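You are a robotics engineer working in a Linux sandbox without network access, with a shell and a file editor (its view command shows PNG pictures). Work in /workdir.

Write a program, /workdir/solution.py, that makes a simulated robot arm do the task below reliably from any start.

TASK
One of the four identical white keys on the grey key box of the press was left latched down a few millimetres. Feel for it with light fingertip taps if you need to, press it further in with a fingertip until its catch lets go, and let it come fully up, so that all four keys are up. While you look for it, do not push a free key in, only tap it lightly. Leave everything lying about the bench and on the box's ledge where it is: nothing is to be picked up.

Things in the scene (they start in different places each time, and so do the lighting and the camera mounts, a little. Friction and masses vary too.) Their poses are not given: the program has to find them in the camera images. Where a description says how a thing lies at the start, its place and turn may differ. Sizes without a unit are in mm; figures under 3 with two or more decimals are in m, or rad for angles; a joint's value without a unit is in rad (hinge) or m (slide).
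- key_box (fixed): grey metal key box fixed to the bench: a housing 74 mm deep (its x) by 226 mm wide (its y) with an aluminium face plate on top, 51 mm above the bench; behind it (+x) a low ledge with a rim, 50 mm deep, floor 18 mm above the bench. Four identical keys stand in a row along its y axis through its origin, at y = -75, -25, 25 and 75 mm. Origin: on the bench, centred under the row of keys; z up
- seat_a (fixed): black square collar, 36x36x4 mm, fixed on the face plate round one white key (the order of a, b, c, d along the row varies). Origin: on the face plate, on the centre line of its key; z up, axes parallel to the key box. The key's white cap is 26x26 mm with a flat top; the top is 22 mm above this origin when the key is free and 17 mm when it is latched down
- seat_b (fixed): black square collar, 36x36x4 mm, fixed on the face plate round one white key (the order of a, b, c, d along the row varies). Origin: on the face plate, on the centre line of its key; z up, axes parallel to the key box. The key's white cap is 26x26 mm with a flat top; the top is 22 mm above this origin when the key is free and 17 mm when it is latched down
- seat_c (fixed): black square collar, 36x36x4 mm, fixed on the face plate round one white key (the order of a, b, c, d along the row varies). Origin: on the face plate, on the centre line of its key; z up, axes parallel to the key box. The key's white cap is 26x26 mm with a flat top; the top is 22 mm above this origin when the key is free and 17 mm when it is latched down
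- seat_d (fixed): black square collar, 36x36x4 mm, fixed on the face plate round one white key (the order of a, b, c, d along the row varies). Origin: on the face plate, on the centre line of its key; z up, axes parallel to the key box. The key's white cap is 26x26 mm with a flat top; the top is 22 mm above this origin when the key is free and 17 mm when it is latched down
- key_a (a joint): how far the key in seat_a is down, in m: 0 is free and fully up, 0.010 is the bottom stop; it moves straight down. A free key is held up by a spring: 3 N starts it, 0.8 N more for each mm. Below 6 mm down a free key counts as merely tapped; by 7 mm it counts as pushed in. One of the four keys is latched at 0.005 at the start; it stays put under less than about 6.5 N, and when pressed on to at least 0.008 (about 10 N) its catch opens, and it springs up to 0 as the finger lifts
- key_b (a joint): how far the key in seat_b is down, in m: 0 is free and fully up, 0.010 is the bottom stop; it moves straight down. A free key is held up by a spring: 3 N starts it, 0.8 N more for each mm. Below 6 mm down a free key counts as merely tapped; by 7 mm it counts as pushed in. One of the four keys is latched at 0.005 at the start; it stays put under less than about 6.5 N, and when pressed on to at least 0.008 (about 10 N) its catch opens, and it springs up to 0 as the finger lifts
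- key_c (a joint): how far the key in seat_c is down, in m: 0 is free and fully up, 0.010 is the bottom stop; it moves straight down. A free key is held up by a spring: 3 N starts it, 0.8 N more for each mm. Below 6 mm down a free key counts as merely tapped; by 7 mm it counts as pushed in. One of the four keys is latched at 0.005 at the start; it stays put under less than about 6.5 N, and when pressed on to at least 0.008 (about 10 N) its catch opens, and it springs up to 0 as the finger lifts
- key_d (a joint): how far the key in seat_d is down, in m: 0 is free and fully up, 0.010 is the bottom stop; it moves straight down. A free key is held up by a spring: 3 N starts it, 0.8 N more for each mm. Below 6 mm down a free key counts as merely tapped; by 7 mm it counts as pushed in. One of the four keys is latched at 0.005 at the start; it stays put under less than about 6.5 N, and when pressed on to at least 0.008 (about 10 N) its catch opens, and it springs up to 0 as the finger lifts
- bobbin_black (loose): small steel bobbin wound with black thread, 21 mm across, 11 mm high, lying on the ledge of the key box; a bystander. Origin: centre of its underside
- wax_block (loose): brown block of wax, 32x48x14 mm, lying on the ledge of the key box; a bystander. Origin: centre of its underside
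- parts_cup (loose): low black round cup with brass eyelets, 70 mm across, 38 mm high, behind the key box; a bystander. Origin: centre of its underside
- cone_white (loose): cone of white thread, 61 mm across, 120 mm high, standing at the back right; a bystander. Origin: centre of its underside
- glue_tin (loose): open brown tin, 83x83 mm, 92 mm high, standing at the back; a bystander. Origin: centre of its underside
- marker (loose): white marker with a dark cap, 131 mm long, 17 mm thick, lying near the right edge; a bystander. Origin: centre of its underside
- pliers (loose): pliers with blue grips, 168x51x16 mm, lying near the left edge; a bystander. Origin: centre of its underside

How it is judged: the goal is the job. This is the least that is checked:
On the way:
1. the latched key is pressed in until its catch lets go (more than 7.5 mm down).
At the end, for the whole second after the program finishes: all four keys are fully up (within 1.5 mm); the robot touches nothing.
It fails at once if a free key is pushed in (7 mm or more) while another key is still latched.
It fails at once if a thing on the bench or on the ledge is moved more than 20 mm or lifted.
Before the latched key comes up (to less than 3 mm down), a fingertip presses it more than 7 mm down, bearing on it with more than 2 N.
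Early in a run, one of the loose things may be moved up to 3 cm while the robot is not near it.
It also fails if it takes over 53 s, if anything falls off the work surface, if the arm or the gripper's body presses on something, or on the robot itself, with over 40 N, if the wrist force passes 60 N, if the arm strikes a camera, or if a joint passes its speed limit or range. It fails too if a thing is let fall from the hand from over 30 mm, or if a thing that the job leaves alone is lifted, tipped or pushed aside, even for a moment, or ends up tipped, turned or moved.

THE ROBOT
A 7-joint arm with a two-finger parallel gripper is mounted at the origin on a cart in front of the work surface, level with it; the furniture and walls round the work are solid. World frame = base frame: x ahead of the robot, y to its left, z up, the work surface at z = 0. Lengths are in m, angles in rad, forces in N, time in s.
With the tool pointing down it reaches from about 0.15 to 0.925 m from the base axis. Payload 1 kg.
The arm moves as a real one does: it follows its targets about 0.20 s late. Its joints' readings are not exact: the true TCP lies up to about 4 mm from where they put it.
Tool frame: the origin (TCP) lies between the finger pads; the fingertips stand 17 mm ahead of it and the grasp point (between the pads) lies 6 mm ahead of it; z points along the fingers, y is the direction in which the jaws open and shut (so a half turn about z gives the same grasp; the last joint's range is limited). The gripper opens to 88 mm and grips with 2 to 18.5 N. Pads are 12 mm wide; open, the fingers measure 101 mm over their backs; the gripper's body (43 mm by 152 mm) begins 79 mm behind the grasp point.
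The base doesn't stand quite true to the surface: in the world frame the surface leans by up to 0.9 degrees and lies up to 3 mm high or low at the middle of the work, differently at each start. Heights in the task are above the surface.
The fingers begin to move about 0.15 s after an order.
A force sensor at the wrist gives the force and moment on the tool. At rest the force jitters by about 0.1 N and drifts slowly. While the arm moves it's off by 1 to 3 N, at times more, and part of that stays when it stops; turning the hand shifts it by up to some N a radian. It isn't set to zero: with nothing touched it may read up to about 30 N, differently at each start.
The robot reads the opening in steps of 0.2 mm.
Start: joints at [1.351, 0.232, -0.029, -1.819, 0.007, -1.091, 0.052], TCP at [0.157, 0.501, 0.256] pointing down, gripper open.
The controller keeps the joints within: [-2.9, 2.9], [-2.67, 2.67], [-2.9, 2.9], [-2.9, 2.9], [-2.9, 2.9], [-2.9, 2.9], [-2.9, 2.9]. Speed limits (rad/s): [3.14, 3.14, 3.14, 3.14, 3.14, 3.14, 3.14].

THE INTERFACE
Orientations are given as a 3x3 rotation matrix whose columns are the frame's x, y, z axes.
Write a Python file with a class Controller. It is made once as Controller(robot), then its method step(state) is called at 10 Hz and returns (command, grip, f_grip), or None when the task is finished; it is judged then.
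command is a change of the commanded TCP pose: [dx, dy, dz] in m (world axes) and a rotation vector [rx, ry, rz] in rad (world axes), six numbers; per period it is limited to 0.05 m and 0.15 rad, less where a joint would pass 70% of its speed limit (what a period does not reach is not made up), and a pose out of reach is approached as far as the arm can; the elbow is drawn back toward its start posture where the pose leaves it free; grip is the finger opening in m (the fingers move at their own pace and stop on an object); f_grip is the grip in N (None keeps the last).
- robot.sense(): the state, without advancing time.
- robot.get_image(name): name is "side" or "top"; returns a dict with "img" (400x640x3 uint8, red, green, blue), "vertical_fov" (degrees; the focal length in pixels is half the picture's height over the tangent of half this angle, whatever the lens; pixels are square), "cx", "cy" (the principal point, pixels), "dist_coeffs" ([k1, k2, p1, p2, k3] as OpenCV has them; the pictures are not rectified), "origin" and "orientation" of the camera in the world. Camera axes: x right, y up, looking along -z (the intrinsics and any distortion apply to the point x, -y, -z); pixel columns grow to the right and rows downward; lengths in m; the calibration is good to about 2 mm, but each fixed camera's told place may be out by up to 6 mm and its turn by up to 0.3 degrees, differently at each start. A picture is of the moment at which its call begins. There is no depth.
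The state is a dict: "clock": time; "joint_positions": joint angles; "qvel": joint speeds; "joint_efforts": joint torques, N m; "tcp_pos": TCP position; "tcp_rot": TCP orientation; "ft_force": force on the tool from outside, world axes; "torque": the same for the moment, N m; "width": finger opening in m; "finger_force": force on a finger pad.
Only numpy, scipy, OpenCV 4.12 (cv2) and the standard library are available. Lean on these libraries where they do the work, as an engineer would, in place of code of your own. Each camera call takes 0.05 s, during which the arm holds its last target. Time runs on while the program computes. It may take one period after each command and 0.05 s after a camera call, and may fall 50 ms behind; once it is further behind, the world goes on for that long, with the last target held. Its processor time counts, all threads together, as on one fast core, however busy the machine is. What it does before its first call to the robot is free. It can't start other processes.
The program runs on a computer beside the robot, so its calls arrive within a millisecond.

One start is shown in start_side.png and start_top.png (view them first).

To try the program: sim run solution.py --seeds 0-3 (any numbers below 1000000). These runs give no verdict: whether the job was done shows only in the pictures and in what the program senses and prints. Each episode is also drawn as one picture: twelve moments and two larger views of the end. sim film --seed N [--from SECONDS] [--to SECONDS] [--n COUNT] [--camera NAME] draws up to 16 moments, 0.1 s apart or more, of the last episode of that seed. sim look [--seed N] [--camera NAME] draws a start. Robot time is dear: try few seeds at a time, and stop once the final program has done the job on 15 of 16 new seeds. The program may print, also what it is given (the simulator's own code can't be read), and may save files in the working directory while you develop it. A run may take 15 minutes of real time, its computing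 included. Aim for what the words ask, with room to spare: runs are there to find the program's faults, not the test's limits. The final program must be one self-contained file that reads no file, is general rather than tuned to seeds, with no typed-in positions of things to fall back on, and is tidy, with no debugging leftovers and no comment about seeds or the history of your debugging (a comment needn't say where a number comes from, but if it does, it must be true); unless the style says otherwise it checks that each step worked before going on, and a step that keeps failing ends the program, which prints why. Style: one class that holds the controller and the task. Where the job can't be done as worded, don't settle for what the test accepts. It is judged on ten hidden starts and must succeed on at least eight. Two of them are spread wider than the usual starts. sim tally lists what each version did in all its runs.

View /workdir/start_side.png

View /workdir/start_top.png

```bash
cd /workdir; ls -la; sim --help; sim run --help; sim look --help; nproc
```

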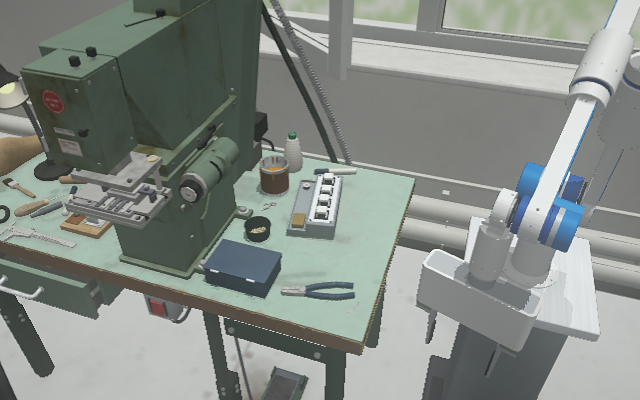

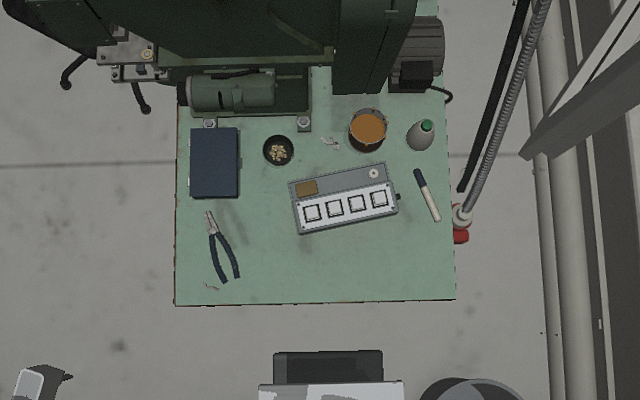

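```text
total 720
drwxr-xr-x  3 agent agent   4096 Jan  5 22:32 .
drwxr-xr-x 23 root  root    4096 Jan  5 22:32 ..
drwxr-xr-x  2 agent agent   4096 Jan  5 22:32 pics
-rw-r--r--  1 agent agent 317757 Jan  1  1970 start_side.png
-rw-r--r--  1 agent agent 404907 Jan  1  1970 start_top.png
usage: sim [-h] {run,look,film,tally} ...

positional arguments:
  {run,look,film,tally}

options:
  -h, --help            show this help message and exit
usage: sim run [-h] [--seeds SEEDS] [--film] program

positional arguments:
  program

options:
  -h, --help     show this help message and exit
  --seeds SEEDS
  --film
usage: sim look [-h] [--seed SEED] [--camera CAMERA]

options:
  -h, --help       show this help message and exit
  --seed SEED
  --camera CAMERA
4
```

```bash
cd /workdir; mkdir -p data; cat > grab.py <<'E'
import pickle, numpy as np, time
class Controller:
    def __init__(s, robot):
        d={n:robot.get_image(n) for n in ("top","side")}
        d['state']=robot.sense()
        pickle.dump(d,open('data/%d.pkl'%int(abs(d['top']['origin'][0])*1e7),'wb'))
        for n in ("top","side"): print({k:v for k,v in d[n].items() if k!='img'})
        print(d['state'])
    def step(s,st): return None
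E
sim run grab.py --seeds 0-7; ls data pics; sim look --seed 11
```

```text
seed 0: ran (1.4 s)
  peaks (forces smoothed over 0.04 s; joint_speed as a share of its limit): {'wrist_N': 0.01, 'joint_speed': 0.0}
  printed:
    {'vertical_fov': 36.09036863573041, 'cx': 322.8321825419286, 'cy': 200.21873456317633, 'dist_coeffs': array([-0.10620066,  0.        ,  0.        ,  0.        ,  0.        ]), 'origin': array([0.31502369, 0.0146694 , 1.35561845]), 'orientation': array([[ 0.00257294,  0.98110845, -0.19344142],
           [-0.99997934,  0.00138478, -0.00627718],
           [-0.00589072,  0.19345357,  0.98109175]])}
    {'vertical_fov': 43.006588738290986, 'cx': 313.87812028442073, 'cy': 201.53822170972123, 'dist_coeffs': array([-0.00611268,  0.        ,  0.        ,  0.        ,  0.        ]), 'origin': array([0.1954515 , 0.98002235, 0.88473888]), 'orientation': array([[-0.94464256,  0.19219751, -0.26591454],
           [-0.32782464, -0.58616532,  0.74090568],
           [-0.01346965,  0.78706438,  0.61672379]])}
    {'clock': 0.1, 'joint_positions': array([ 1.35150066,  0.2321762 , -0.02862567, -1.81942555,  0.0075898 ,
           -1.09066333,  0.05209921]), 'qvel': array([ 2.20532746e-04,  3.03689102e-04, -1.07621121e-03,  6.54780235e-04,
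            7.19212818e-04, -8.47530038e-05, -1.79663481e-04]), 'joint_efforts': array([-4.85752522e-03, -1.10944422e+01, -3.96860725e-01,  6.55964892e+00,
           -2.14521401e-01,  5.08329907e-03,  6.34586074e-03]), 'tcp_pos': array([0.15647225, 0.50119307, 0.25513443]), 'tcp_rot': array([[ 2.98158032e-01,  9.54516479e-01, -2.80582122e-04],
           [ 9.54516347e-01, -2.98158142e-01, -5.15905477e-04],
           [-5.76098124e-04, -1.13998860e-04, -9.99999828e-01]]), 'ft_force': array([ 2.16465565,  4.06519485, -6.96568437]), 'torque': array([ 0.10427638, -0.13596932, -0.04516505]), 'finger_force': 0.0, 'width': 0.088206}
seed 1: ran (1.4 s)
  peaks (forces smoothed over 0.04 s; joint_speed as a share of its limit): {'wrist_N': 0.01, 'joint_speed': 0.0}
  printed:
    {'vertical_fov': 36.09036863573041, 'cx': 322.8321825419286, 'cy': 200.21873456317633, 'dist_coeffs': array([-0.10620066,  0.        ,  0.        ,  0.        ,  0.        ]), 'origin': array([0.33121118, 0.01640472, 1.35108575]), 'orientation': array([[-0.01899367,  0.98736291, -0.15733314],
           [-0.99980913, -0.01803642,  0.00750982],
           [ 0.00457719,  0.15744575,  0.98751703]])}
    {'vertical_fov': 43.006588738290986, 'cx': 313.87812028442073, 'cy': 201.53822170972123, 'dist_coeffs': array([-0.00611268,  0.        ,  0.        ,  0.        ,  0.        ]), 'origin': array([0.22397304, 0.99310524, 0.90030653]), 'orientation': array([[-0.9505103 ,  0.19912568, -0.23849348],
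           [-0.31062732, -0.59326999,  0.74265833],
           [ 0.00639132,  0.77998698,  0.62576311]])}
    {'clock': 0.1, 'joint_positions': array([ 1.35151192,  0.23216547, -0.02861653, -1.820314  ,  0.00760223,
           -1.09068602,  0.05210069]), 'qvel': array([-0.00078107, -0.0008116 ,  0.00013859,  0.00040209, -0.00088321,
            0.00065578,  0.00115708]), 'joint_efforts': array([-1.34934650e-01, -1.08828351e+01, -4.42120196e-01,  5.82993332e+00,
           -2.34686446e-01,  1.89555050e-02, -4.31606566e-03]), 'tcp_pos': array([0.15635532, 0.50077516, 0.25477868]), 'tcp_rot': array([[ 2.98151029e-01,  9.54518570e-01, -5.13937068e-04],
           [ 9.54517567e-01, -2.98151462e-01, -1.38567351e-03],
           [-1.47588219e-03, -7.74219755e-05, -9.99998908e-01]]), 'ft_force': array([ 0.83058013, -4.02857612, -1.75601358]), 'torque': array([-0.0397244 ,  0.01720442, -0.04804676]), 'finger_force': 0.0, 'width': 0.088206}
seed 2: ran (1.4 s)
  peaks (forces smoothed over 0.04 s; joint_speed as a share of its limit): {'wrist_N': 0.01, 'joint_speed': 0.0}
  printed:
    {'vertical_fov': 36.09036863573041, 'cx': 322.8321825419286, 'cy': 200.21873456317633, 'dist_coeffs': array([-0.10620066,  0.        ,  0.        ,  0.        ,  0.        ]), 'origin': array([ 0.29708699, -0.00655391,  1.37580558]), 'orientation': array([[-0.02892538,  0.98106505, -0.19150636],
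           [-0.99940528, -0.03198262, -0.01289173],
           [-0.0187725 ,  0.19101957,  0.9814067 ]])}
    {'vertical_fov': 43.006588738290986, 'cx': 313.87812028442073, 'cy': 201.53822170972123, 'dist_coeffs': array([-0.00611268,  0.        ,  0.        ,  0.        ,  0.        ]), 'origin': array([0.21551926, 0.97798534, 0.90075002]), 'orientation': array([[-0.94339022,  0.18900362, -0.27256653],
           [-0.33060077, -0.60220154,  0.72667491],
           [-0.0267958 ,  0.77564872,  0.63059579]])}
    {'clock': 0.1, 'joint_positions': array([ 1.35150047,  0.23217903, -0.02862633, -1.82030339,  0.00758863,
           -1.09066106,  0.05209675]), 'qvel': array([ 7.39568621e-04, -3.92503603e-04,  3.47638994e-04,  1.08461788e-03,
           -8.25372430e-05, -7.81324415e-04,  3.16857710e-04]), 'joint_efforts': array([ 1.10833311e-02, -1.11299019e+01, -3.90558769e-01,  5.76461471e+00,
           -2.29932473e-01,  6.13659083e-03,  6.79946011e-03]), 'tcp_pos': array([0.15637182, 0.50078253, 0.25477656]), 'tcp_rot': array([[ 2.98161264e-01,  9.54515383e-01, -4.94242520e-04],
           [ 9.54514405e-01, -2.98161667e-01, -1.36790721e-03],
           [-1.45305264e-03, -6.39046636e-05, -9.99998942e-01]]), 'ft_force': array([-0.1016091 , -1.57946822, -6.19840037]), 'torque': array([ 0.04429497,  0.08949207, -0.02386602]), 'finger_force': 0.0, 'width': 0.088206}
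seed 3: ran (1.4 s)
  peaks (forces smoothed over 0.04 s; joint_speed as a share of its limit): {'wrist_N': 0.01, 'joint_speed': 0.0}
  printed:
    {'vertical_fov': 36.09036863573041, 'cx': 322.8321825419286, 'cy': 200.21873456317633, 'dist_coeffs': array([-0.10620066,  0.        ,  0.        ,  0.        ,  0.        ]), 'origin': array([0.29558487, 0.00143327, 1.36593092]), 'orientation': array([[-0.01220845,  0.98147428, -0.1912046 ],
           [-0.99988068, -0.01379261, -0.00695645],
           [-0.00946479,  0.19109686,  0.98152555]])}
    {'vertical_fov': 43.006588738290986, 'cx': 313.87812028442073, 'cy': 201.53822170972123, 'dist_coeffs': array([-0.00611268,  0.        ,  0.        ,  0.        ,  0.        ]), 'origin': array([0.18163473, 0.98102797, 0.88513868]), 'orientation': array([[-0.92841091,  0.23746716, -0.28576656],
           [-0.3714828 , -0.5780781 ,  0.72651651],
           [ 0.00732842,  0.78066322,  0.62490898]])}
    {'clock': 0.1, 'joint_positions': array([ 1.35148658,  0.23217533, -0.02864543, -1.82030517,  0.00757948,
           -1.09066451,  0.05210047]), 'qvel': array([-5.18188454e-05, -3.35853299e-05,  5.88064312e-04, -2.36184234e-04,
           -3.74333542e-05, -6.57937050e-04,  1.65681782e-05]), 'joint_efforts': array([ 1.64007936e-01, -1.10740831e+01, -2.97306627e-01,  5.77966907e+00,
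           -2.04352547e-01, -7.56036628e-03, -1.57108625e-03]), 'tcp_pos': array([0.15638942, 0.50077407, 0.25477853]), 'tcp_rot': array([[ 2.98191802e-01,  9.54505849e-01, -4.82622305e-04],
           [ 9.54504864e-01, -2.98192188e-01, -1.37231828e-03],
           [-1.45380002e-03, -5.14512782e-05, -9.99998942e-01]]), 'ft_force': array([ 1.88188642, -0.00881519,  0.1316493 ]), 'torque': array([-0.0026588 , -0.02344217, -0.01285816]), 'finger_force': 0.0, 'width': 0.088206}
seed 4: ran (1.4 s)
  peaks (forces smoothed over 0.04 s; joint_speed as a share of its limit): {'wrist_N': 0.01, 'joint_speed': 0.0}
  printed:
    {'vertical_fov': 36.09036863573041, 'cx': 322.8321825419286, 'cy': 200.21873456317633, 'dist_coeffs': array([-0.10620066,  0.        ,  0.        ,  0.        ,  0.        ]), 'origin': array([0.32850748, 0.01706759, 1.34993428]), 'orientation': array([[-0.03240648,  0.9818786 , -0.18671967],
           [-0.99945752, -0.03073764,  0.01182664],
           [ 0.005873  ,  0.18700164,  0.98234205]])}
    {'vertical_fov': 43.006588738290986, 'cx': 313.87812028442073, 'cy': 201.53822170972123, 'dist_coeffs': array([-0.00611268,  0.        ,  0.        ,  0.        ,  0.        ]), 'origin': array([0.20975644, 0.99601822, 0.9010675 ]), 'orientation': array([[-0.93266741,  0.24282583, -0.26677167],
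           [-0.35942786, -0.56257765,  0.74452535],
           [ 0.03071021,  0.7902797 ,  0.61197621]])}
    {'clock': 0.1, 'joint_positions': array([ 1.35150896,  0.23216556, -0.02862154, -1.81942617,  0.00759798,
           -1.09068761,  0.05209977]), 'qvel': array([-4.05996566e-04, -2.26542894e-04, -3.03407756e-04,  1.45886067e-03,
           -6.13070994e-04, -1.90279172e-03, -4.02091156e-06]), 'joint_efforts': array([-9.44208315e-02, -1.08642413e+01, -4.15797269e-01,  6.59993713e+00,
           -2.28303627e-01,  2.68253540e-02, -3.95969111e-03]), 'tcp_pos': array([0.15646247, 0.5011887 , 0.25513939]), 'tcp_rot': array([[ 2.98150415e-01,  9.54518855e-01, -2.92388658e-04],
           [ 9.54518717e-01, -2.98150534e-01, -5.27644093e-04],
           [-5.90822070e-04, -1.21773141e-04, -9.99999818e-01]]), 'ft_force': array([-5.04303849, -0.46100961, -1.51387706]), 'torque': array([ 0.00657519,  0.15943842, -0.05819983]), 'finger_force': 0.0, 'width': 0.088206}
seed 5: ran (1.4 s)
  peaks (forces smoothed over 0.04 s; joint_speed as a share of its limit): {'wrist_N': 0.01, 'joint_speed': 0.0}
  printed:
    {'vertical_fov': 36.09036863573041, 'cx': 322.8321825419286, 'cy': 200.21873456317633, 'dist_coeffs': array([-0.10620066,  0.        ,  0.        ,  0.        ,  0.        ]), 'origin': array([ 0.29144195, -0.00402859,  1.3740705 ]), 'orientation': array([[-0.03783184,  0.97897955, -0.20041905],
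           [-0.99915317, -0.04030515, -0.00827324],
           [-0.01617725,  0.19993634,  0.97967533]])}
    {'vertical_fov': 43.006588738290986, 'cx': 313.87812028442073, 'cy': 201.53822170972123, 'dist_coeffs': array([-0.00611268,  0.        ,  0.        ,  0.        ,  0.        ]), 'origin': array([0.22400843, 0.97071872, 0.89460749]), 'orientation': array([[-0.95025904,  0.18369459, -0.25152348],
           [-0.31073119, -0.61437445,  0.7252518 ],
           [-0.02130477,  0.76733326,  0.64089451]])}
    {'clock': 0.1, 'joint_positions': array([ 1.35149869,  0.23218242, -0.02862353, -1.81942391,  0.00759278,
           -1.09065842,  0.05210113]), 'qvel': array([ 1.99458071e-04, -1.84841987e-03, -2.37102895e-04, -6.22973673e-04,
            3.53542098e-04, -9.31547284e-05,  1.11043310e-03]), 'joint_efforts': array([-8.18253628e-03, -1.11721817e+01, -4.11019664e-01,  6.54452942e+00,
           -2.17921363e-01, -5.84360565e-03,  2.48788054e-03]), 'tcp_pos': array([0.15647209, 0.50119555, 0.2551317 ]), 'tcp_rot': array([[ 2.98161063e-01,  9.54515532e-01, -2.83351969e-04],
           [ 9.54515400e-01, -2.98161175e-01, -5.14862416e-04],
           [-5.75928729e-04, -1.16951892e-04, -9.99999827e-01]]), 'ft_force': array([ 1.02522565, -4.86258898, -1.04964599]), 'torque': array([-0.29337189, -0.09424494,  0.19806288]), 'finger_force': 0.0, 'width': 0.088206}
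seed 6: ran (1.4 s)
  peaks (forces smoothed over 0.04 s; joint_speed as a share of its limit): {'wrist_N': 0.01, 'joint_speed': 0.0}
  printed:
    {'vertical_fov': 36.09036863573041, 'cx': 322.8321825419286, 'cy': 200.21873456317633, 'dist_coeffs': array([-0.10620066,  0.        ,  0.        ,  0.        ,  0.        ]), 'origin': array([ 0.31357592, -0.00863242,  1.3808698 ]), 'orientation': array([[ 0.02353313,  0.98435996, -0.17458997],
           [-0.99971724,  0.02257551, -0.00746919],
           [-0.00341092,  0.17471637,  0.9846129 ]])}
    {'vertical_fov': 43.006588738290986, 'cx': 313.87812028442073, 'cy': 201.53822170972123, 'dist_coeffs': array([-0.00611268,  0.        ,  0.        ,  0.        ,  0.        ]), 'origin': array([0.20772695, 0.97995883, 0.90678751]), 'orientation': array([[-0.93759568,  0.22807992, -0.26247646],
           [-0.34763282, -0.59721257,  0.72283371],
           [ 0.00810962,  0.76897119,  0.63923199]])}
    {'clock': 0.1, 'joint_positions': array([ 1.35151181,  0.23216972, -0.02861548, -1.82030833,  0.00759964,
           -1.09068141,  0.05209921]), 'qvel': array([ 6.45960459e-04, -1.44394749e-03, -3.07612239e-04, -2.63807457e-05,
            1.28957752e-04,  3.75074234e-04, -1.16842114e-03]), 'joint_efforts': array([-1.25254373e-01, -1.09356647e+01, -4.41947766e-01,  5.79529855e+00,
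           -2.24832820e-01,  4.37880977e-03, -1.21204714e-02]), 'tcp_pos': array([0.15635648, 0.50077922, 0.25477882]), 'tcp_rot': array([[ 2.98147581e-01,  9.54519649e-01, -5.10338348e-04],
           [ 9.54518654e-01, -2.98148008e-01, -1.38036004e-03],
           [-1.46973714e-03, -7.55764671e-05, -9.99998917e-01]]), 'ft_force': array([-2.25061234,  5.45010684,  0.69761424]), 'torque': array([0.144393  , 0.05517952, 0.0497566 ]), 'finger_force': 0.0, 'width': 0.088206}
seed 7: ran (1.4 s)
  peaks (forces smoothed over 0.04 s; joint_speed as a share of its limit): {'wrist_N': 0.01, 'joint_speed': 0.0}
  printed:
    {'vertical_fov': 36.09036863573041, 'cx': 322.8321825419286, 'cy': 200.21873456317633, 'dist_coeffs': array([-0.10620066,  0.        ,  0.        ,  0.        ,  0.        ]), 'origin': array([0.30631392, 0.00783921, 1.34477514]), 'orientation': array([[-0.01565762,  0.98273845, -0.18433659],
           [-0.99979971, -0.0130897 ,  0.01513933],
           [ 0.01246509,  0.18453671,  0.98274657]])}
    {'vertical_fov': 43.006588738290986, 'cx': 313.87812028442073, 'cy': 201.53822170972123, 'dist_coeffs': array([-0.00611268,  0.        ,  0.        ,  0.        ,  0.        ]), 'origin': array([0.19088184, 0.95771777, 0.87854902]), 'orientation': array([[-0.93267798,  0.22845267, -0.27914361],
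           [-0.36064826, -0.5762726 ,  0.73337761],
           [ 0.00667926,  0.78467781,  0.61986783]])}
    {'clock': 0.1, 'joint_positions': array([ 1.35149532,  0.23218232, -0.02863022, -1.81942428,  0.00758554,
           -1.09065594,  0.0521009 ]), 'qvel': array([-0.00013137,  0.00167235, -0.00031933,  0.0009653 ,  0.00149073,
           -0.00120108, -0.00130301]), 'joint_efforts': array([ 6.60461407e-02, -1.11769272e+01, -3.69260703e-01,  6.55160936e+00,
           -2.17616824e-01, -1.66808035e-04,  5.97214249e-03]), 'tcp_pos': array([0.15647874, 0.50119376, 0.25513199]), 'tcp_rot': array([[ 2.98167088e-01,  9.54513652e-01, -2.75086610e-04],
           [ 9.54513520e-01, -2.98167195e-01, -5.14646082e-04],
           [-5.73258514e-04, -1.09123364e-04, -9.99999830e-01]]), 'ft_force': array([ 1.30181461, -3.99815582,  0.3351625 ]), 'torque': array([-0.08581597, -0.02626323, -0.00444766]), 'finger_force': 0.0, 'width': 0.088206}
8 run
data:
2914419.pkl
2955848.pkl
2970869.pkl
3063139.pkl
3135759.pkl
3150236.pkl
3285074.pkl
3312111.pkl

pics:
picture: /workdir/pics/look_1.png
```

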